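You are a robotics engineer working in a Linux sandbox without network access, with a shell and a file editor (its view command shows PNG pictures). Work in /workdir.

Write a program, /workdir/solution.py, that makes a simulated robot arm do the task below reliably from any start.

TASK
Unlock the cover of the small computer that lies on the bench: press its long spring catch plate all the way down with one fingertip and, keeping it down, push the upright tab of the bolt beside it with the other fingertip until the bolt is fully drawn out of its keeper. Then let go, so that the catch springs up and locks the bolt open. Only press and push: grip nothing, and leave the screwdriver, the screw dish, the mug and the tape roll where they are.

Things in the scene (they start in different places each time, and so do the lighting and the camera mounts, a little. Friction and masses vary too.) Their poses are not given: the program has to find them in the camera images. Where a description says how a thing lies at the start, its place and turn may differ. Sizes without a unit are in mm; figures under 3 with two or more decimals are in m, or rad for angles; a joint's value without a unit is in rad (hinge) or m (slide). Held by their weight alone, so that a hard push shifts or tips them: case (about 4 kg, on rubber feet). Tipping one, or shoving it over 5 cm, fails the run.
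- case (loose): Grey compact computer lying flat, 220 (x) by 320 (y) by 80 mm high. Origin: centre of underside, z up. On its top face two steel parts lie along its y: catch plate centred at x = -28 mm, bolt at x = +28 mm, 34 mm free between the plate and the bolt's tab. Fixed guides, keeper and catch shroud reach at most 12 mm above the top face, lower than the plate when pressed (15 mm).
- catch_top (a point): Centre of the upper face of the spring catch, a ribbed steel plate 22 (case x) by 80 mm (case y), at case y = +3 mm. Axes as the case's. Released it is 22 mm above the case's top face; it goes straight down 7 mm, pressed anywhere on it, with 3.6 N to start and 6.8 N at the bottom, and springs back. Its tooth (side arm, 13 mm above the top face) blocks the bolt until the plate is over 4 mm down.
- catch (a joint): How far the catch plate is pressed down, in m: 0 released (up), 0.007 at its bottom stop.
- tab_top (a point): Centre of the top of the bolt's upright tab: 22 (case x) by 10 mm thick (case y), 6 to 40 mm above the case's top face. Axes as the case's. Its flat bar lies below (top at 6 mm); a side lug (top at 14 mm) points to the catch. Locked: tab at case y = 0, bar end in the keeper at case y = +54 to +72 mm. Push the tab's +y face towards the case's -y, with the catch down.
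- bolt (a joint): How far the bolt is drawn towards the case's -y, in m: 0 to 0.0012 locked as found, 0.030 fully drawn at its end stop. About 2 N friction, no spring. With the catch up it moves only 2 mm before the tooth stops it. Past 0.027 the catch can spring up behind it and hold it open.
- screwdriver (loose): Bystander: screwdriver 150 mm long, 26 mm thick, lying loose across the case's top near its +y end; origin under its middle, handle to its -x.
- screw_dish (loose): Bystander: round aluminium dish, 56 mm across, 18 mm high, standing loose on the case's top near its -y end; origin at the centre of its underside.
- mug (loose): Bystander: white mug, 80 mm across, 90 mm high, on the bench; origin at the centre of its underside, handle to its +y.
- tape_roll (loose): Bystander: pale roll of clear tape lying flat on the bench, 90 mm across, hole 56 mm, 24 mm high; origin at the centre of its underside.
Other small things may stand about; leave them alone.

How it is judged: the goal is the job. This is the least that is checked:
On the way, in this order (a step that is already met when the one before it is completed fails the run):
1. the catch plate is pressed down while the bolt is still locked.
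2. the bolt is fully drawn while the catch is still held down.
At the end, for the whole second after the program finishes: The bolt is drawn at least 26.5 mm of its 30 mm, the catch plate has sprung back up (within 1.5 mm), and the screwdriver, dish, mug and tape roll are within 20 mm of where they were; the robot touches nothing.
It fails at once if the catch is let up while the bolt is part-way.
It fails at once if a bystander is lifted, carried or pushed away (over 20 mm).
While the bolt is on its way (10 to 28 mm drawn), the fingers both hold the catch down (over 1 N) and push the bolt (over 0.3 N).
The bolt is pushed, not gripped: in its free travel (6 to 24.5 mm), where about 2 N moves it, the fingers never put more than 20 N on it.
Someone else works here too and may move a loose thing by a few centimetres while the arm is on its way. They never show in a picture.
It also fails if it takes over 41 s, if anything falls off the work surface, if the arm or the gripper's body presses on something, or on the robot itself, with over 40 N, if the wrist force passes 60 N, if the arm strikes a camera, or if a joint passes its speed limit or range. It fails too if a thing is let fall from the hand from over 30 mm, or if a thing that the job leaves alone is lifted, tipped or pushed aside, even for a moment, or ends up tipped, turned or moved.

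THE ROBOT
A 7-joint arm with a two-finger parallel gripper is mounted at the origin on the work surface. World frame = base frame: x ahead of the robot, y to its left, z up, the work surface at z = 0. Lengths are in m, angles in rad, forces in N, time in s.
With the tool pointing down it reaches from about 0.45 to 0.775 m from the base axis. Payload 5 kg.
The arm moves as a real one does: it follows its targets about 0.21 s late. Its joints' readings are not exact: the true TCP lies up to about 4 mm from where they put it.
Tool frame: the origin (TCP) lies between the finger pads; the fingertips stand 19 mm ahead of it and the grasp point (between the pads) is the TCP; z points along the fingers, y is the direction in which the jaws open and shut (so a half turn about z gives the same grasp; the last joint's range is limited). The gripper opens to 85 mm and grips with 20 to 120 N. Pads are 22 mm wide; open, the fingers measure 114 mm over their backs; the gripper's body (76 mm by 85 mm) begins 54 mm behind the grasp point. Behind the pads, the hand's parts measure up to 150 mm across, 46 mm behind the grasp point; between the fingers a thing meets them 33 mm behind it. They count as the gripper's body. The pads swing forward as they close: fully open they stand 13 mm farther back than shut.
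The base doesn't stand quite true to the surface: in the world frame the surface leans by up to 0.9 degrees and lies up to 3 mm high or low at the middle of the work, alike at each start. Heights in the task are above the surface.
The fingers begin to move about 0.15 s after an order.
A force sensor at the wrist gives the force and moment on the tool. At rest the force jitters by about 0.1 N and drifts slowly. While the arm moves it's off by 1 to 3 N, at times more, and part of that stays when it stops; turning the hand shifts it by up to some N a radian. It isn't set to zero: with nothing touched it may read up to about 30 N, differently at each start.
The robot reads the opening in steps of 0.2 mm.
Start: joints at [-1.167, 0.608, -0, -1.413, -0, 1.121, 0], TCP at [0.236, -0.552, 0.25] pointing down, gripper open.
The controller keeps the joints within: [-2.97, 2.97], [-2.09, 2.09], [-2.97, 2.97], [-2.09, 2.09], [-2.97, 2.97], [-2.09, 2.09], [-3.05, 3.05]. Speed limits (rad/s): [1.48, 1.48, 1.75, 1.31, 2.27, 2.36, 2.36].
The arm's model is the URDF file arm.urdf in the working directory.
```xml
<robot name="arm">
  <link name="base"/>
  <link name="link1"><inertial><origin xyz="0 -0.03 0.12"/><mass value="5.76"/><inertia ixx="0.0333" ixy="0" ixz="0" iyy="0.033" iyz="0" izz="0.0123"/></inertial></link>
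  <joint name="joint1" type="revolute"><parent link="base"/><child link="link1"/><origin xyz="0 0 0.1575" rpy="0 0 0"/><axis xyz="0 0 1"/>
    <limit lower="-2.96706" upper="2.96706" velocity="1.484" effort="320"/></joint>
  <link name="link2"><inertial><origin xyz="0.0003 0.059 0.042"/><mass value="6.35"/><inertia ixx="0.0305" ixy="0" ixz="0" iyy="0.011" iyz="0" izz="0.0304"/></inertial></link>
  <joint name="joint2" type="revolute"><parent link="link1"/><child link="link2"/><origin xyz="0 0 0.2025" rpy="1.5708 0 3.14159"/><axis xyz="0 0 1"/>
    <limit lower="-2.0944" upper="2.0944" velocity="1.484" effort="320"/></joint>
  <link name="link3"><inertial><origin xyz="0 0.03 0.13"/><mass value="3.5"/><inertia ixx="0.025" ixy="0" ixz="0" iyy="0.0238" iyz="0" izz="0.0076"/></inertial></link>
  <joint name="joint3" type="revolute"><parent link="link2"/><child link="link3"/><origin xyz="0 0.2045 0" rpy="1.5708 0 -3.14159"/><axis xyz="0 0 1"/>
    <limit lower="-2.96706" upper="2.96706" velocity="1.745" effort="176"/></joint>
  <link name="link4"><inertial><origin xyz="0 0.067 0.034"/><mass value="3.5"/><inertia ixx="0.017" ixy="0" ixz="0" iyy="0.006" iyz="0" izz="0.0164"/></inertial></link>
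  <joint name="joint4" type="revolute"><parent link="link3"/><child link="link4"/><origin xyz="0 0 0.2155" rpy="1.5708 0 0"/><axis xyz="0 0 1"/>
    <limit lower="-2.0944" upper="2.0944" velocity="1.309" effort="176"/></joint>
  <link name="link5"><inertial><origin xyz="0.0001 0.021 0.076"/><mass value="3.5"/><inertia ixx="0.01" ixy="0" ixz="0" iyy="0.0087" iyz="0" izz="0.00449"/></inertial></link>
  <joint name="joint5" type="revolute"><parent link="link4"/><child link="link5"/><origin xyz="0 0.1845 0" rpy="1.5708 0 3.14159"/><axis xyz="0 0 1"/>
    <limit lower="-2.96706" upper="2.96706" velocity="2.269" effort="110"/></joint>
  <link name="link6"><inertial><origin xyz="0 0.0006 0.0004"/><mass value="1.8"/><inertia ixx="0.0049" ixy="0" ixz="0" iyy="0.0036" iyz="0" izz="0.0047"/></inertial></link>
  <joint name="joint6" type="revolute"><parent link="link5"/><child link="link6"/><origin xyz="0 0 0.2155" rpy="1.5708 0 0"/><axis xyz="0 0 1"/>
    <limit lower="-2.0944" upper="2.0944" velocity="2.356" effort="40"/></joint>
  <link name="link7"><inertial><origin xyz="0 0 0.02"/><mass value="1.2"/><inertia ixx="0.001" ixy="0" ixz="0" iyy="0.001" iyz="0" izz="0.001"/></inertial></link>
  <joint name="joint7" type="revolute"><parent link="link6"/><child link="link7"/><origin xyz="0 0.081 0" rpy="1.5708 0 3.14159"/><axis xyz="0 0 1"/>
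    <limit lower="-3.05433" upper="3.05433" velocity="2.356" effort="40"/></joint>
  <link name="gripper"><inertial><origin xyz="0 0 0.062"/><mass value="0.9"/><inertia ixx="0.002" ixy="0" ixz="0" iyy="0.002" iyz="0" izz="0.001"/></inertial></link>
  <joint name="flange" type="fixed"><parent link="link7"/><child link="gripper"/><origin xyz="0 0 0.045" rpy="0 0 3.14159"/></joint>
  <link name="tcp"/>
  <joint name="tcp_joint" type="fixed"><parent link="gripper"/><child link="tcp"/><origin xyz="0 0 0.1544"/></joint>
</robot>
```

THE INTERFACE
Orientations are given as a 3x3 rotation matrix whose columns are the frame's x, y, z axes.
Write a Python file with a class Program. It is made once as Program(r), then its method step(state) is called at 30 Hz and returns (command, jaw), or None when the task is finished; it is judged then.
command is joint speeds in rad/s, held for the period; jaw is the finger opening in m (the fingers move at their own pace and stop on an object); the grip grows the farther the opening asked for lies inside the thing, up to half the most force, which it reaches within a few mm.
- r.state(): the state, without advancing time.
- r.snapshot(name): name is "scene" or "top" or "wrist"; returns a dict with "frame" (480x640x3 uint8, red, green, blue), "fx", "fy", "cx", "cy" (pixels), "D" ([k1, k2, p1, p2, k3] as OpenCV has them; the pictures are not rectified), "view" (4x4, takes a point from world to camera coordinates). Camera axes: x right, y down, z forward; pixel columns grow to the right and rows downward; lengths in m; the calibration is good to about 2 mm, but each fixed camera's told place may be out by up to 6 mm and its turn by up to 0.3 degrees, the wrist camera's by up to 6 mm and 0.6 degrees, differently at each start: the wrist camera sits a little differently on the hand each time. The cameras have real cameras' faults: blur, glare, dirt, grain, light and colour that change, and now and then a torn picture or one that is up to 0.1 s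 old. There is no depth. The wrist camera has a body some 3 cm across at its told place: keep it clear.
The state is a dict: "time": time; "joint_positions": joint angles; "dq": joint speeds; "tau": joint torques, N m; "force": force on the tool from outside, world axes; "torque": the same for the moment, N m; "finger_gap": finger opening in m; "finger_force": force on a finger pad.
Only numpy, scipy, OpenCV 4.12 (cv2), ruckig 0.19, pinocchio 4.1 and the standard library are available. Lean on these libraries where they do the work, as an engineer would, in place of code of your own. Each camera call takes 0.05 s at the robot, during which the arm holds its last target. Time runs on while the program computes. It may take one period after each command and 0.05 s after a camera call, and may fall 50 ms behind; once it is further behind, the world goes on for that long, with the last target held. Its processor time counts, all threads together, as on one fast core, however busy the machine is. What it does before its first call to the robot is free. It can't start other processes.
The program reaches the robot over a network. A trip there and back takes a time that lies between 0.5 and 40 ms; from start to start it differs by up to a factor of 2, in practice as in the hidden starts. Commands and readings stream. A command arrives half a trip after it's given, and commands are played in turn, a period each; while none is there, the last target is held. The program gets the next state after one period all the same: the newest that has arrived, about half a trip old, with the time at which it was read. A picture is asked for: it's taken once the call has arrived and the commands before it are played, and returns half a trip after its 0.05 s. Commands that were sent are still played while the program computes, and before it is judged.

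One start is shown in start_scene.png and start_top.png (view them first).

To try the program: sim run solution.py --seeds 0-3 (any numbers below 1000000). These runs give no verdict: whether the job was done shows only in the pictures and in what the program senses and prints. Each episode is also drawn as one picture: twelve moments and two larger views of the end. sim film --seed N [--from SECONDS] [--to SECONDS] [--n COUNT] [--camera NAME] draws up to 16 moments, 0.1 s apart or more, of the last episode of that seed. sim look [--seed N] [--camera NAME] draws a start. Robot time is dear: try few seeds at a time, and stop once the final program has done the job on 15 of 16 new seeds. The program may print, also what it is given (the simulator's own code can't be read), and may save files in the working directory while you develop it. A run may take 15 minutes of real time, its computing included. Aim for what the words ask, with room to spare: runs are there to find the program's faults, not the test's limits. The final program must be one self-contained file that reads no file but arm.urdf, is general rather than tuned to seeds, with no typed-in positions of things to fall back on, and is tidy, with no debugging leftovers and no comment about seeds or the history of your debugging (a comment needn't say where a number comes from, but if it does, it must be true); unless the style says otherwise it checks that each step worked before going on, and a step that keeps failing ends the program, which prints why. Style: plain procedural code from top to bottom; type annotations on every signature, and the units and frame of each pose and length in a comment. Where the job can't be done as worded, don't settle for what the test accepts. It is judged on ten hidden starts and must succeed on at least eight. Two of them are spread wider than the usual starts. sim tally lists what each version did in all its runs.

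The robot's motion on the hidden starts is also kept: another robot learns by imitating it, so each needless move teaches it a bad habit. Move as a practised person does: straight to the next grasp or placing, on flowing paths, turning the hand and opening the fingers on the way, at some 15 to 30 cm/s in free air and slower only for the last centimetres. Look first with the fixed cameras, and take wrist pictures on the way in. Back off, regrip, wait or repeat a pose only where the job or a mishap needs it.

View /workdir/start_scene.png

View /workdir/start_top.png

```bash
cd /workdir; ls -la; sim --help; sim run --help; sim look --help; sim film --help; nproc; python3 -V; python3 -c "import matplotlib"
```

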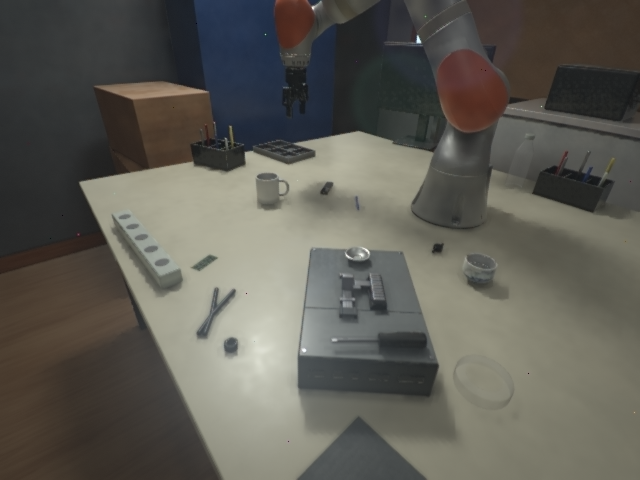

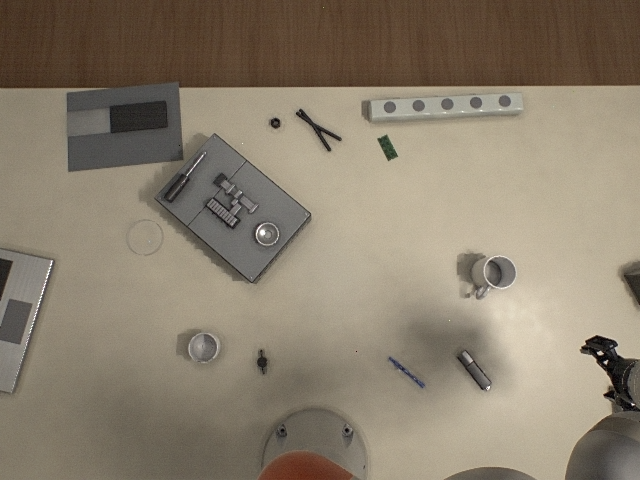

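```text
total 716
drwxr-xr-x  3 agent agent   4096 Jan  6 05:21 .
drwxr-xr-x 23 root  root    4096 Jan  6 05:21 ..
-rw-r--r--  1 agent agent   3293 Jan  1  1970 arm.urdf
drwxr-xr-x  2 agent agent   4096 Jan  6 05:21 pics
-rw-r--r--  1 agent agent 279644 Jan  1  1970 start_scene.png
-rw-r--r--  1 agent agent 430578 Jan  1  1970 start_top.png
usage: sim [-h] {run,look,film,tally} ...

positional arguments:
  {run,look,film,tally}

options:
  -h, --help            show this help message and exit
usage: sim run [-h] [--seeds SEEDS] [--film] program

positional arguments:
  program

options:
  -h, --help     show this help message and exit
  --seeds SEEDS
  --film
usage: sim look [-h] [--seed SEED] [--camera CAMERA]

options:
  -h, --help       show this help message and exit
  --seed SEED
  --camera CAMERA
usage: sim film [-h] [--seed SEED] [--from START] [--to STOP] [--n N]
                [--camera CAMERA]

options:
  -h, --help       show this help message and exit
  --seed SEED
  --from START
  --to STOP
  --n N
  --camera CAMERA
4
Python 3.13.15
Traceback (most recent call last):
  File "<string>", line 1, in <module>
    import matplotlib
ModuleNotFoundError: No module named 'matplotlib'
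```

```bash
cd /workdir; ls pics; for s in 0 1 2 3 4 5; do sim look --seed $s --camera top; done; sim look --seed 0 --camera wrist;  sim look --seed 0; ls pics; sim tally
```

```text
picture: /workdir/pics/look_1.png
picture: /workdir/pics/look_2.png
picture: /workdir/pics/look_3.png
picture: /workdir/pics/look_4.png
picture: /workdir/pics/look_5.png
picture: /workdir/pics/look_6.png
picture: /workdir/pics/look_7.png
picture: /workdir/pics/look_8.png
look_1.png
look_2.png
look_3.png
look_4.png
look_5.png
look_6.png
look_7.png
look_8.png
no runs yet
```

```bash
cd /workdir; python3 -c "
import cv2,numpy as np
I=[cv2.imread(f'pics/look_{i}.png') for i in range(1,9)]
print([i.shape for i in I])
cv2.imwrite('m.png',np.vstack([np.hstack(I[0:3]),np.hstack(I[3:6])]))
"
```

View /workdir/m.png

View /workdir/pics/look_7.png

View /workdir/pics/look_8.png

```text
[(480, 640, 3), (480, 640, 3), (480, 640, 3), (480, 640, 3), (480, 640, 3), (480, 640, 3), (480, 640, 3), (480, 640, 3)]
```

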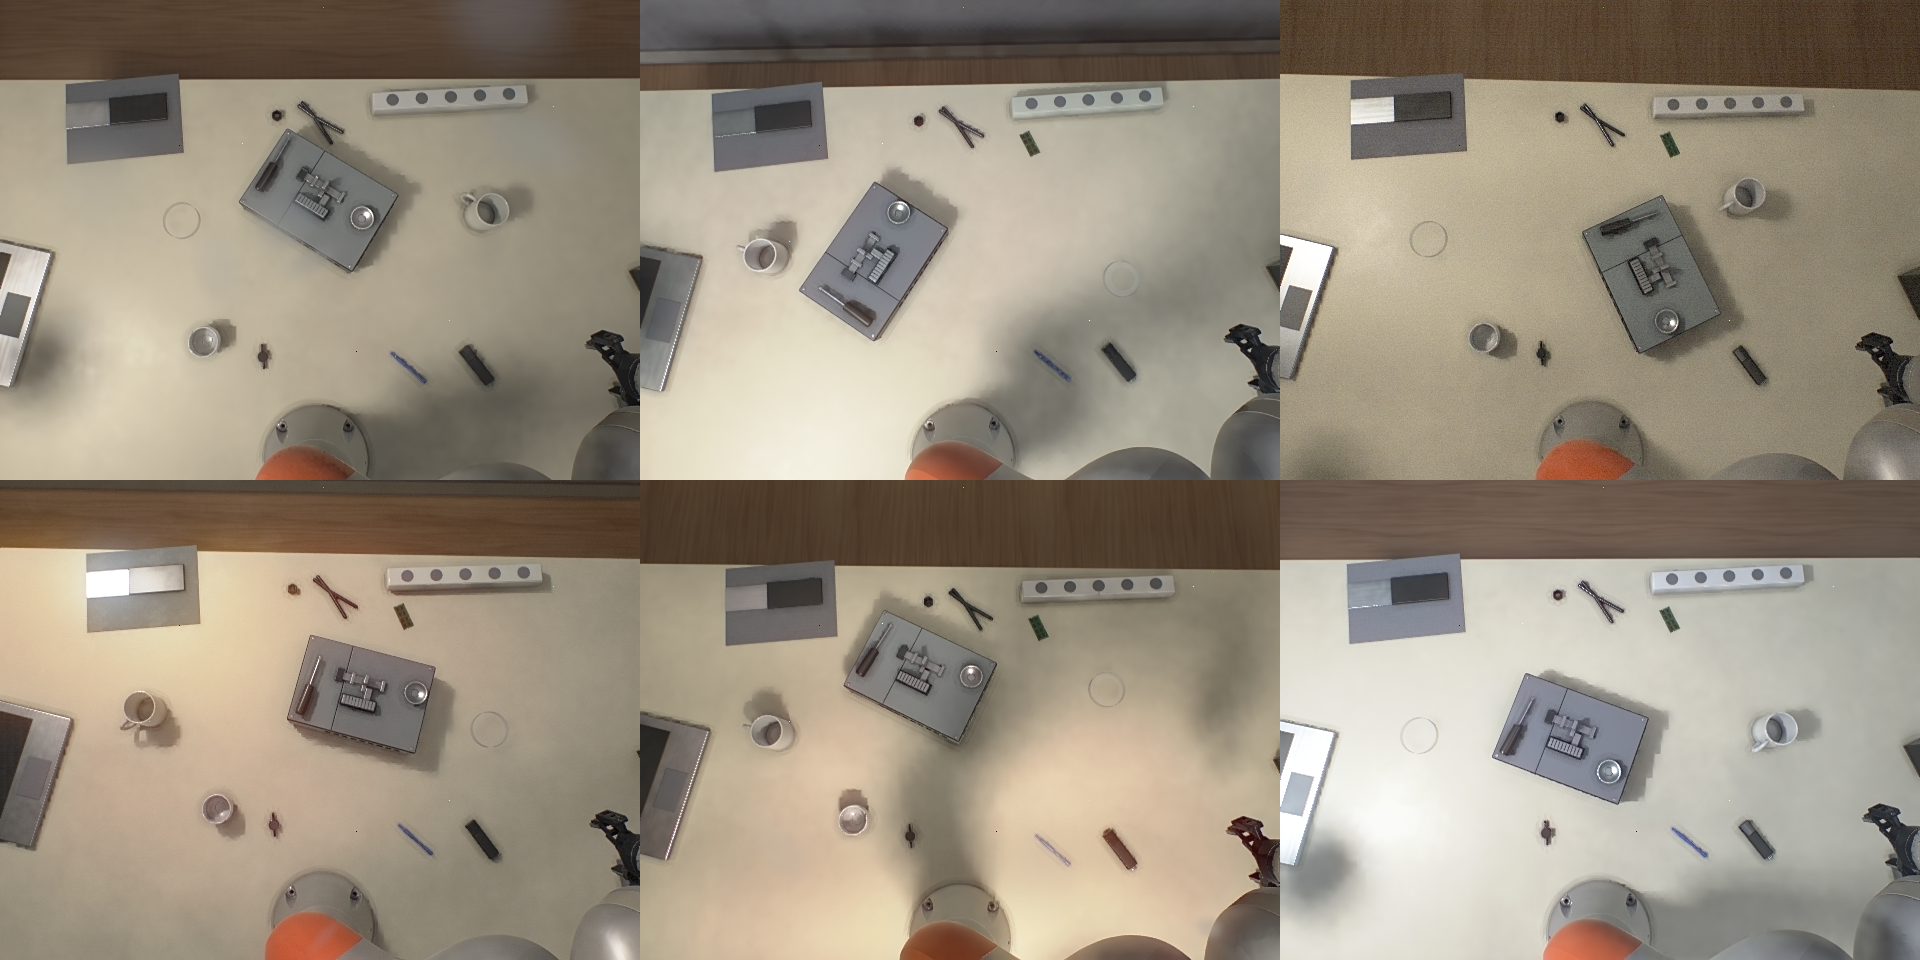

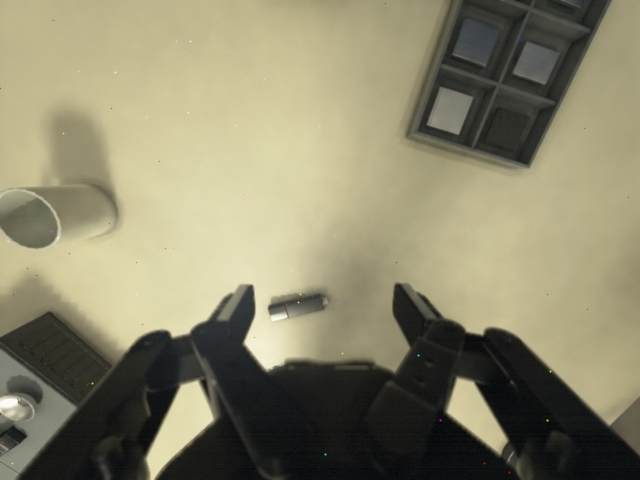

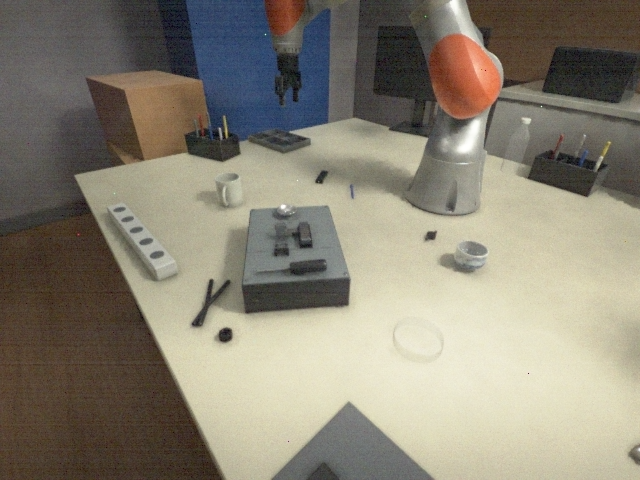

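```bash
cd /workdir; mkdir -p dev data; cat > dev/p0.py <<'E'
import numpy as np, pickle, pinocchio as pin, time
np.set_printoptions(precision=4,suppress=True,linewidth=150)
class Program:
    def __init__(s,r):
        m=pin.buildModelFromUrdf('arm.urdf'); d=m.createData()
        st=r.state(); print(st)
        pin.framesForwardKinematics(m,d,np.array(st['joint_positions'])); T=d.oMf[m.getFrameId('tcp')].homogeneous
        print(T)
        o={}
        for n in ('top','scene','wrist'):
            c=r.snapshot(n); o[n]=c
            print(n,{k:v for k,v in c.items() if k not in('frame','view')}); print(np.linalg.inv(c['view']), r.state()['time'])
        print(np.linalg.inv(T)@np.linalg.inv(c['view']))
        pickle.dump(o,open('data/start_%d.pkl'%(time.time()*1000%1e8),'wb'))
    def step(s,st): return None
E
sim run dev/p0.py --seeds 0-1; ls data
```

```text
seed 0: ran (1.46 s)
  peaks (forces smoothed over 0.04 s; joint_speed as a share of its limit): {'wrist_N': 0.03, 'joint_speed': 0.0}
  printed:
    {'time': 0.0, 'joint_positions': array([-1.167 ,  0.6078,  0.    , -1.4132,  0.    ,  1.1206,  0.    ]), 'dq': array([-0.003 , -0.0009, -0.0026,  0.0002,  0.0014,  0.0049,  0.0006]), 'tau': array([ -0.3573, -58.144 ,  -0.6341,  23.9823,  -0.6598,  -0.025 ,   0.0068]), 'force': array([  4.4836,   8.5473, -14.3122]), 'torque': array([ 0.2721, -0.0169,  0.0734]), 'finger_force': 0.0, 'finger_gap': 0.085444}
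    [[ 0.3929 -0.9196  0.      0.2357]
     [-0.9196 -0.3929  0.     -0.5517]
     [ 0.     -0.     -1.      0.2503]
     [ 0.      0.      0.      1.    ]]
    top {'fx': 486.76, 'fy': 486.76, 'cx': 316.42, 'cy': 217.2, 'D': array([0., 0., 0., 0., 0.])}
    [[-0.0073 -0.9862  0.1656  0.3732]
     [-1.      0.0083  0.0052 -0.0105]
     [-0.0065 -0.1656 -0.9862  1.2198]
     [ 0.      0.      0.      1.    ]] 0.05
    scene {'fx': 339.01, 'fy': 338.1, 'cx': 316.53, 'cy': 232.51, 'D': array([ 0.057, -0.05 ,  0.   ,  0.   ,  0.   ])}
    [[-0.7827  0.3297 -0.5279  0.9834]
     [ 0.6223  0.4301 -0.6541  0.5494]
     [ 0.0114 -0.8404 -0.5418  0.5313]
     [ 0.      0.      0.      1.    ]] 0.1083
    wrist {'fx': 233.8794069192751, 'fy': 233.3337726523888, 'cx': 317.7998352553542, 'cy': 238.03706754530475, 'D': array([0., 0., 0., 0., 0.])}
    [[-0.919  -0.3782 -0.1111  0.2658]
     [-0.3942  0.8813  0.2606 -0.6173]
     [-0.0006  0.2833 -0.959   0.3742]
     [ 0.      0.      0.      1.    ]] 0.1583
    [[ 0.0014 -0.959  -0.2833  0.0721]
     [ 1.      0.0015 -0.0002 -0.0019]
     [ 0.0006 -0.2833  0.959  -0.1239]
     [ 0.      0.      0.      1.    ]]
seed 1: ran (1.46 s)
  peaks (forces smoothed over 0.04 s; joint_speed as a share of its limit): {'wrist_N': 0.03, 'joint_speed': 0.0}
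  printed:
    {'time': 0.0, 'joint_positions': array([-1.167 ,  0.6078,  0.    , -1.4132,  0.    ,  1.1206, -0.    ]), 'dq': array([-0.0025,  0.0002,  0.0033,  0.0029,  0.0018,  0.0025,  0.0015]), 'tau': array([ -0.3564, -58.1368,  -0.6306,  23.991 ,  -0.6534,  -0.0222,   0.0067]), 'force': array([ 1.2534, -8.1985, -3.692 ]), 'torque': array([ 0.0228, -0.0063,  0.0061]), 'finger_force': 0.0, 'finger_gap': 0.085444}
    [[ 0.3929 -0.9196 -0.      0.2357]
     [-0.9196 -0.3929  0.     -0.5517]
     [-0.     -0.     -1.      0.2503]
     [ 0.      0.      0.      1.    ]]
    top {'fx': 486.76, 'fy': 486.76, 'cx': 316.42, 'cy': 217.2, 'D': array([0., 0., 0., 0., 0.])}
    [[-0.0199 -0.9845  0.1741  0.3556]
     [-0.9997  0.0218  0.0089 -0.0001]
     [-0.0126 -0.1739 -0.9847  1.2409]
     [ 0.      0.      0.      1.    ]] 0.05
    scene {'fx': 339.01, 'fy': 338.1, 'cx': 316.53, 'cy': 232.51, 'D': array([ 0.057, -0.05 ,  0.   ,  0.   ,  0.   ])}
    [[-0.7624  0.3334 -0.5546  0.9864]
     [ 0.647   0.4057 -0.6456  0.5283]
     [ 0.0098 -0.851  -0.525   0.4928]
     [ 0.      0.      0.      1.    ]] 0.1083
    wrist {'fx': 233.8794069192751, 'fy': 233.3337726523888, 'cx': 317.7998352553542, 'cy': 238.03706754530475, 'D': array([0., 0., 0., 0., 0.])}
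    [[-0.919  -0.3782 -0.1111  0.2658]
     [-0.3942  0.8813  0.2606 -0.6173]
     [-0.0006  0.2833 -0.959   0.3742]
     [ 0.      0.      0.      1.    ]] 0.1583
    [[ 0.0014 -0.959  -0.2833  0.0721]
     [ 1.      0.0015 -0.0002 -0.0019]
     [ 0.0006 -0.2833  0.959  -0.1239]
     [ 0.      0.      0.      1.    ]]
2 run
start_12975272.pkl
start_12975443.pkl
```

```bash
cd /workdir; python3 -c "
import cv2,numpy as np
I=[cv2.imread(f'pics/look_{i}.png') for i in range(1,7)]
C=[(320,198),(235,260),(370,273),(362,212),(280,195),(292,257)]
J=[cv2.resize(i[y-80:y+80,x-80:x+80],None,fx=4,fy=4,interpolation=cv2.INTER_CUBIC) for i,(x,y) in zip(I,C)]
cv2.imwrite('m.png',np.vstack([np.hstack(J[0:3]),np.hstack(J[3:6])]))
"; for s in $(seq 6 45); do sim look --seed $s --camera top >/dev/null; done; ls pics | wc -l
python3 -c "
import cv2,numpy as np
I=[cv2.resize(cv2.imread(f'pics/look_{i}.png'),(384,288),interpolation=cv2.INTER_AREA) for i in range(9,39)]
cv2.imwrite('m2.png',np.vstack([np.hstack(I[k:k+5]) for k in range(0,30,5)]))"
```

View /workdir/m.png

View /workdir/m2.png

```text
48
```

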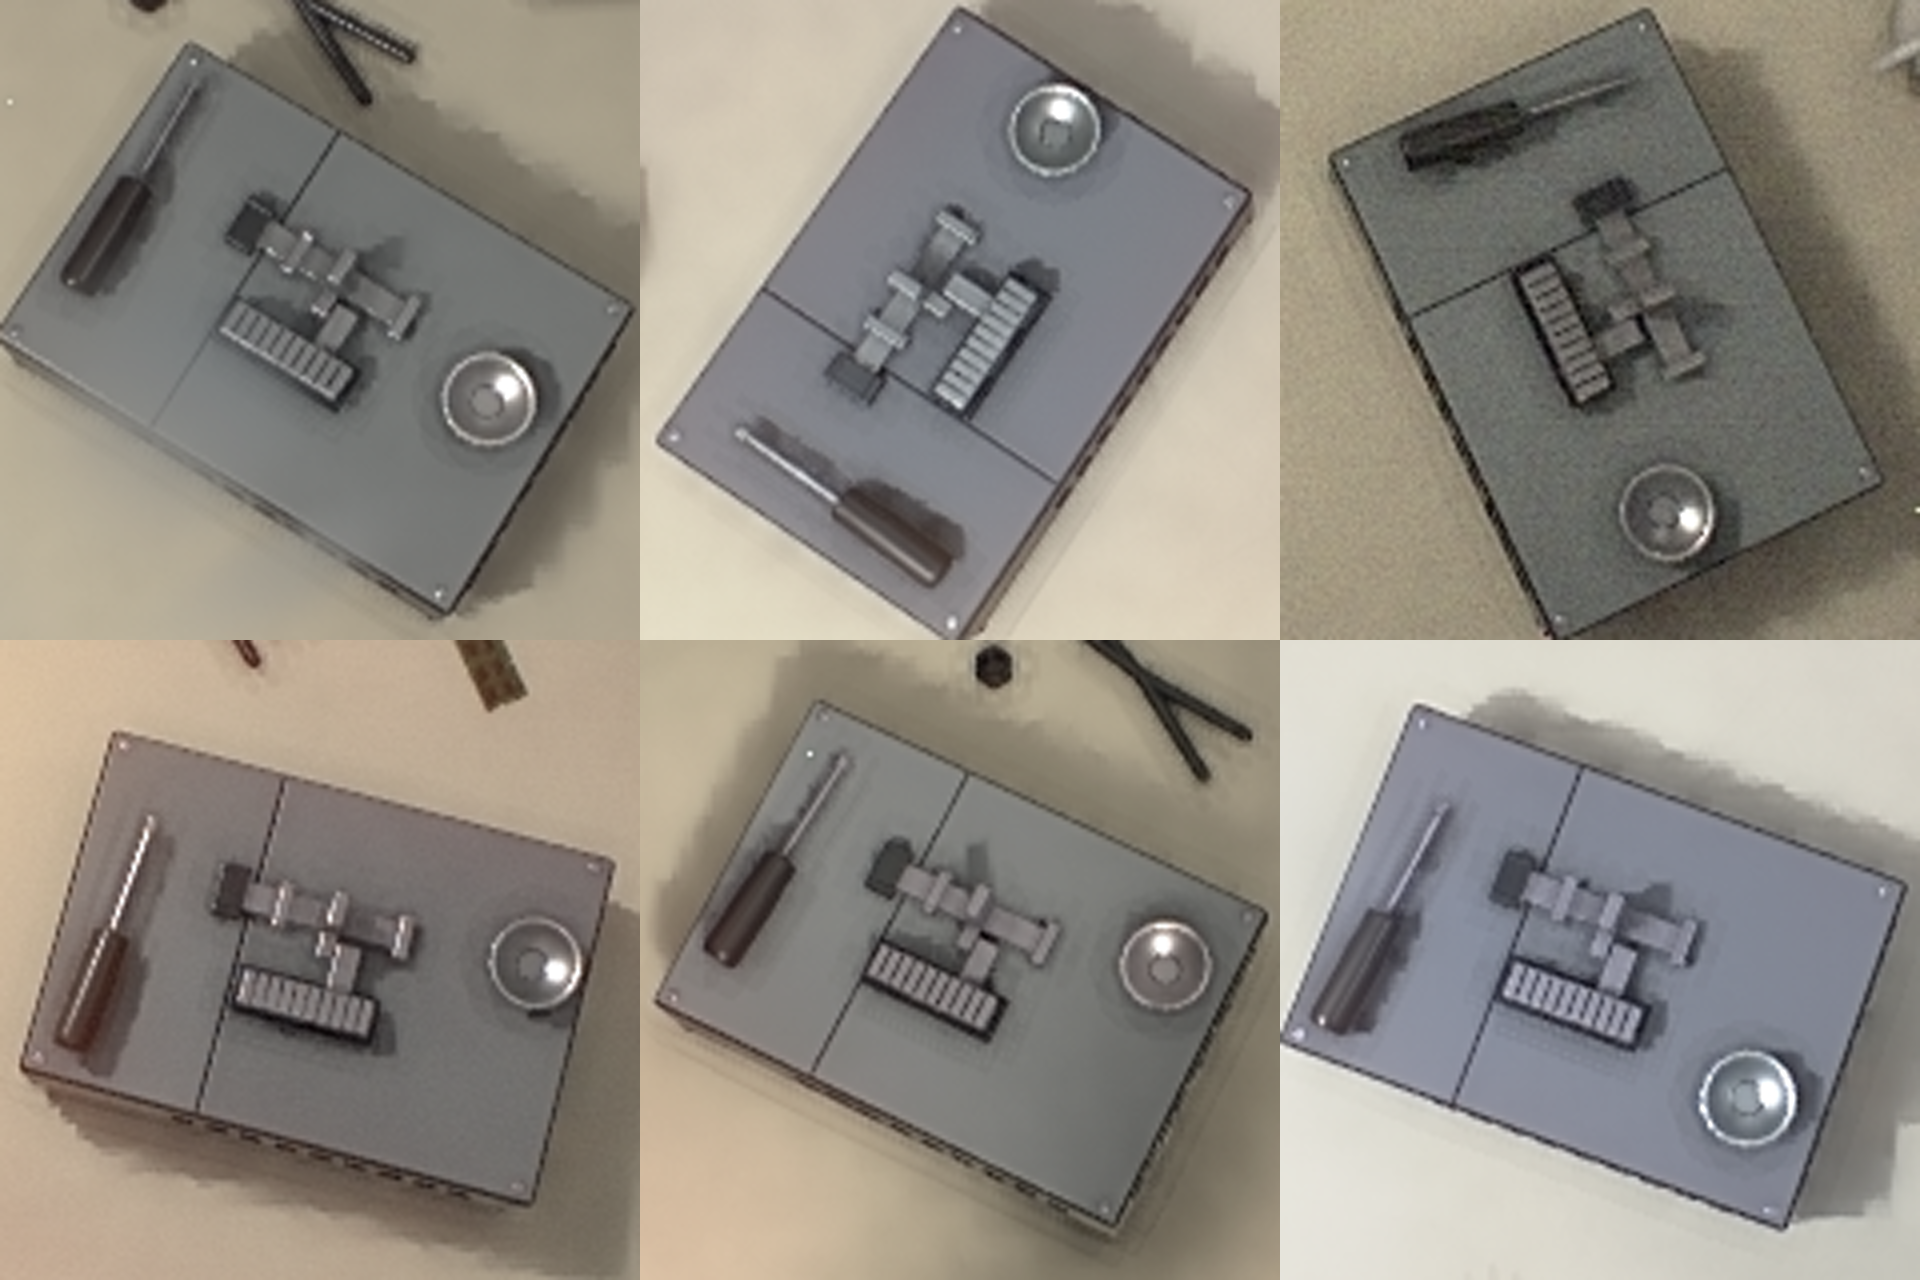

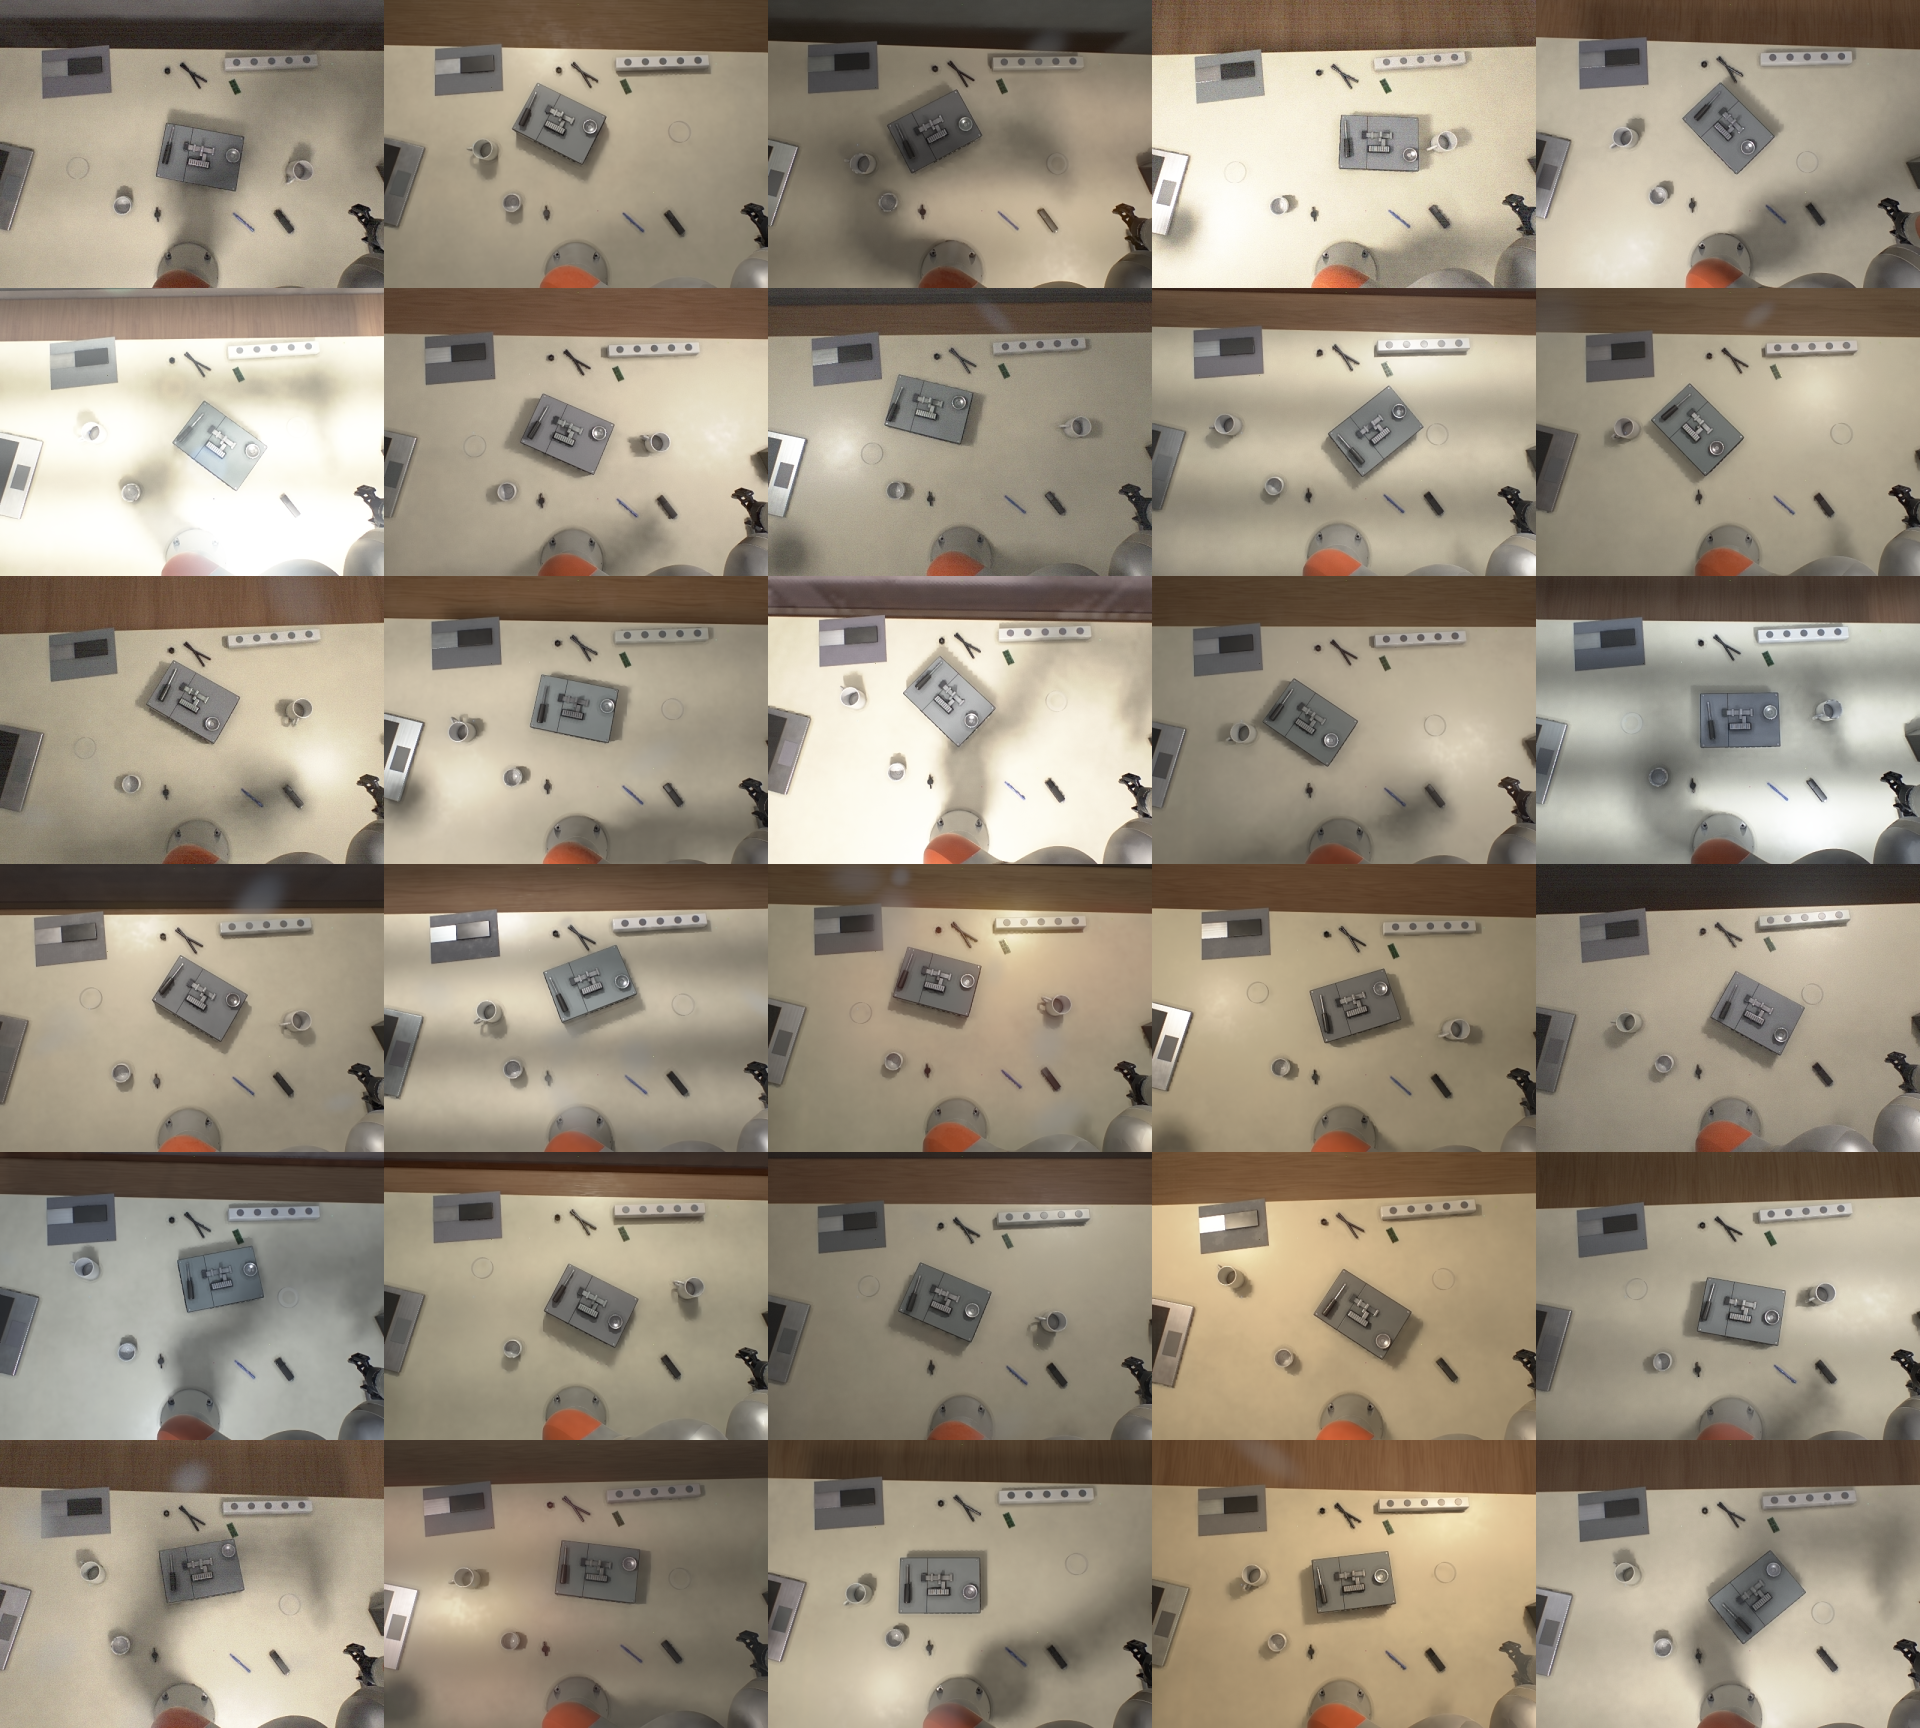

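```bash
cd /workdir; cat > dev/top.py <<'E'
import numpy as np, cv2, pickle, glob, time
def project(pic,P):
    V=pic['view']; c=P@V[:3,:3].T+V[:3,3]
    return c[...,:2]/c[...,2:]*[pic['fx'],pic['fy']]+[pic['cx'],pic['cy']]
def rot(a): return np.array([[np.cos(a),-np.sin(a)],[np.sin(a),np.cos(a)]])
def ortho(pic,img,pose,half,res,z):
    xs=np.arange(-half[0],half[0]+res/2,res); ys=np.arange(-half[1],half[1]+res/2,res)
    G=np.stack(np.meshgrid(xs,ys),-1)@rot(pose[2]).T+pose[:2]
    uv=project(pic,np.dstack([G,np.full(G.shape[:2],z)])).astype(np.float32)
    return cv2.remap(img,uv,None,cv2.INTER_LINEAR,borderMode=cv2.BORDER_REPLICATE)
def coarse(pic):
    g=np.log(cv2.GaussianBlur(cv2.cvtColor(pic['frame'],cv2.COLOR_RGB2GRAY).astype(np.float32),(0,0),1)+8)
    res=.005; half=(.45,.65); c=np.array([.55,0,0])
    o=ortho(pic,g,c,half,res,.08)
    gx=cv2.Sobel(o,cv2.CV_32F,1,0)/8; gy=cv2.Sobel(o,cv2.CV_32F,0,1)/8
    n=np.hypot(gx,gy)+.04; F=np.dstack([gx/n,gy/n])
    best=[]
    for a in np.radians(np.arange(-90,90,2)):
        T=np.zeros((81,81,2),np.float32)
        for nx,ny,d,l in((1,0,.11,.16),(-1,0,.11,.16),(0,1,.16,.11),(0,-1,.16,.11)):
            N=rot(a)@[nx,ny]
            for s in np.arange(-l,l,res):
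                p=np.round((N*d+np.array([-N[1],N[0]])*s)/res).astype(int)+40
                T[p[1],p[0]]=N
        S=cv2.matchTemplate(F,T,cv2.TM_CCORR)/(T**2).sum()
        _,m,_,l=cv2.minMaxLoc(S)
        best.append((m,c[0]-half[0]+(l[0]+40)*res,c[1]-half[1]+(l[1]+40)*res,a))
    return max(best)
if __name__=='__main__':
    p=pickle.load(open(sorted(glob.glob('data/start*'))[0],'rb'))['top']
    out=[]
    for i in list(range(1,7))+list(range(9,49)):
        p['frame']=cv2.imread(f'pics/look_{i}.png')[...,::-1].copy()
        t=time.time(); b=coarse(p); print(i,np.round(b,3),round(time.time()-t,2))
        out.append(ortho(p,p['frame'],np.array(b[1:]),(.12,.17),.0015,.08)[::-1,:,::-1])
    cv2.imwrite('m.png',np.vstack([np.hstack(out[k:k+11]) for k in range(0,44,11)]))
E
python3 dev/top.py
cat > dev/p1.py <<'E'
import numpy as np, pickle, pinocchio as pin, time, cv2
exec(open('dev/top.py').read().split('if __name__')[0])
np.set_printoptions(precision=4,suppress=True,linewidth=150)
DT=1/30
m=pin.buildModelFromUrdf('arm.urdf'); d=m.createData(); F=m.getFrameId('tcp')
def fk(q):
    pin.framesForwardKinematics(m,d,q); return d.oMf[F].homogeneous.copy()
def ik(q,p,yaw):
    R=np.array([[np.cos(yaw),np.sin(yaw),0],[np.sin(yaw),-np.cos(yaw),0],[0,0,-1]]); q=q.copy(); I=[0,1,3,4,5,6]
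    for _ in range(3):
        T=fk(q); e=np.r_[p-T[:3,3],pin.log3(R@T[:3,:3].T)]
        J=pin.computeFrameJacobian(m,d,q,F,pin.LOCAL_WORLD_ALIGNED)
        q[I]+=np.linalg.solve(J[:,I],e)
    return q
class Program:
    def __init__(s,r): s.r=r; s.g=s.run(); s.log=[]; s.pics=[]
    def step(s,st):
        s.st=st; c=next(s.g,None); s.log.append((st,s.q.copy()))
        if c is None: pickle.dump((s.log,s.pics,s.case),open('data/e_%d.pkl'%(time.time()*1000%1e9),'wb'))
        return c
    def snap(s,n='wrist'):
        p=s.r.snapshot(n); p['st']=s.r.state(); p['name']=n; s.pics.append(p); return p
    def move(s,goal,T,jaw,every=0):
        a=s.c.copy(); n=int(T/DT)
        for i in range(1,n+1):
            u=i/n; u=u**3*(10-15*u+6*u*u); s.c=a+(goal-a)*u
            q=ik(s.q,np.array([s.c[0]*np.cos(s.c[1]),s.c[0]*np.sin(s.c[1]),s.c[2]]),s.c[3])
            v=(q-s.q)/DT; s.q=q
            if every and i%every==0: s.snap(); s.snap('top')
            yield v,jaw
    def run(s):
        s.q=np.array(s.st['joint_positions']); T=fk(s.q)
        s.c=np.array([np.hypot(*T[:2,3]),np.arctan2(T[1,3],T[0,3]),T[2,3],np.arctan2(T[1,0],T[0,0])])
        b=coarse(s.snap('top')); s.snap(); s.snap('scene'); s.case=b; print(b)
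        p=np.array(b[1:3])+rot(b[3])@[0,.025]
        g=np.array([np.hypot(*p),np.arctan2(p[1],p[0]),.25,b[3]-np.pi/2])
        yield from s.move(g,3.5,.046,20)
        for z in(.25,.2,.16):
            g[2]=z; yield from s.move(g,.8,.046)
            yield from s.move(g,.5,.046); s.snap(); print(s.st['finger_gap'],s.st['force'])
        s.snap('scene')
E
sim run dev/p1.py --seeds 0-3
```

View /workdir/m.png

```text
1 [ 0.449  0.65  -0.055 -0.663] 0.32
2 [0.749 0.465 0.185 0.977] 0.32
3 [ 0.579  0.435 -0.13  -1.152] 0.31
4 [ 0.665  0.57  -0.11  -0.279] 0.31
5 [ 0.542  0.62   0.08  -0.489] 0.31
6 [ 0.698  0.47   0.055 -0.349] 0.31
9 [ 0.594  0.465 -0.045 -0.209] 0.31
10 [ 0.636  0.59   0.05  -0.489] 0.31
11 [0.705 0.565 0.09  0.489] 0.31
12 [ 0.716  0.515 -0.15  -0.035] 0.31
13 [ 0.69   0.575 -0.015 -0.803] 0.31
14 [ 0.587  0.46  -0.12  -0.663] 0.3
15 [ 0.709  0.505  0.025 -0.419] 0.31
16 [ 0.771  0.605  0.11  -0.244] 0.3
17 [ 0.636  0.515 -0.14   0.663] 0.3
18 [ 0.746  0.525  0.11  -0.803] 0.3
19 [ 0.651  0.585 -0.015 -0.524] 0.3
20 [ 0.481  0.57  -0.045 -0.209] 0.3
21 [ 0.621  0.59   0.03  -0.768] 0.29
22 [ 0.688  0.505  0.125 -0.593] 0.3
23 [ 0.705  0.515 -0.06   0.   ] 0.31
24 [ 0.619  0.545 -0.045 -0.524] 0.3
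25 [ 0.579  0.605 -0.07   0.349] 0.3
26 [ 0.738  0.615  0.08  -0.279] 0.31
27 [ 0.701  0.52  -0.055  0.279] 0.31
28 [ 0.667  0.49  -0.125 -0.524] 0.32
29 [ 0.67   0.58  -0.125  0.175] 0.32
30 [ 0.709  0.47  -0.075 -0.489] 0.32
31 [ 0.73   0.49   0.05  -0.419] 0.32
32 [ 0.746  0.44  -0.085 -0.593] 0.32
33 [ 0.635  0.45  -0.06  -0.175] 0.32
34 [ 0.663  0.565 -0.045  0.175] 0.32
35 [ 0.67  0.56 -0.1  -0.14] 0.31
36 [0.545 0.51  0.065 0.   ] 0.31
37 [ 0.65   0.515 -0.05   0.105] 0.31
38 [ 0.632  0.465 -0.12   0.663] 0.31
39 [ 0.687  0.47   0.015 -0.489] 0.31
40 [ 0.676  0.505 -0.04   0.314] 0.31
41 [ 0.661  0.525 -0.12   0.314] 0.31
42 [ 0.605  0.475 -0.02  -0.279] 0.32
43 [ 0.709  0.565 -0.035 -0.908] 0.31
44 [ 0.482  0.54  -0.035  0.663] 0.31
45 [0.604 0.51  0.035 0.559] 0.31
46 [ 0.46   0.49  -0.16   0.244] 0.31
47 [ 0.68   0.465 -0.13   1.012] 0.3
48 [ 0.584  0.47  -0.105  0.524] 0.3
seed 0: ran (10.01 s, 0.39 s of it while the program computed)
  peaks (forces smoothed over 0.04 s; joint_speed as a share of its limit): {'wrist_N': 3.42, 'joint_speed': 0.49}
  printed:
    (0.44935187697410583, np.float64(0.6500000000000001), np.float64(-0.05500000000000005), np.float64(-0.6632251157578453))
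    0.04592 [  4.4976   8.1234 -14.4765]
    0.04592 [  4.8473   8.5052 -14.3622]
    0.04592 [  4.7304   8.2009 -14.0669]
seed 1: ran (9.98 s, 0.39 s of it while the program computed)
  peaks (forces smoothed over 0.04 s; joint_speed as a share of its limit): {'wrist_N': 4.33, 'joint_speed': 0.58}
  printed:
    (0.7521879076957703, np.float64(0.465), np.float64(0.20499999999999996), np.float64(0.9773843811168246))
    0.04592 [ 1.4372 -8.0785 -3.525 ]
    0.04592 [ 1.6092 -8.0824 -3.5885]
    0.04592 [ 1.2786 -7.8888 -3.5355]
seed 2: ran (9.99 s, 0.39 s of it while the program computed)
  peaks (forces smoothed over 0.04 s; joint_speed as a share of its limit): {'wrist_N': 2.1, 'joint_speed': 0.53}
  printed:
    (0.452082097530365, np.float64(0.42500000000000004), np.float64(-0.19), np.float64(-1.1868238913561442))
    0.04592 [ -0.1416  -3.4208 -12.2008]
    0.04592 [ -0.7247  -3.4091 -11.9866]
    0.04592 [ -0.3783  -3.3132 -12.4079]
seed 3: ran (10.0 s, 0.38 s of it while the program computed)
  peaks (forces smoothed over 0.04 s; joint_speed as a share of its limit): {'wrist_N': 2.95, 'joint_speed': 0.38}
  printed:
    (0.5398878455162048, np.float64(0.555), np.float64(-0.08999999999999997), np.float64(-0.24434609527920614))
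    0.04592 [3.9157 0.1076 0.0968]
    0.04592 [ 4.1452 -0.3479  0.2725]
    0.04592 [ 4.0423 -0.2063  0.0148]
seed 0 drawn, picture: /workdir/pics/film_6_0.png
seed 1 drawn, picture: /workdir/pics/film_6_1.png
seed 2 drawn, picture: /workdir/pics/film_6_2.png
seed 3 drawn, picture: /workdir/pics/film_6_3.png
4 run
```

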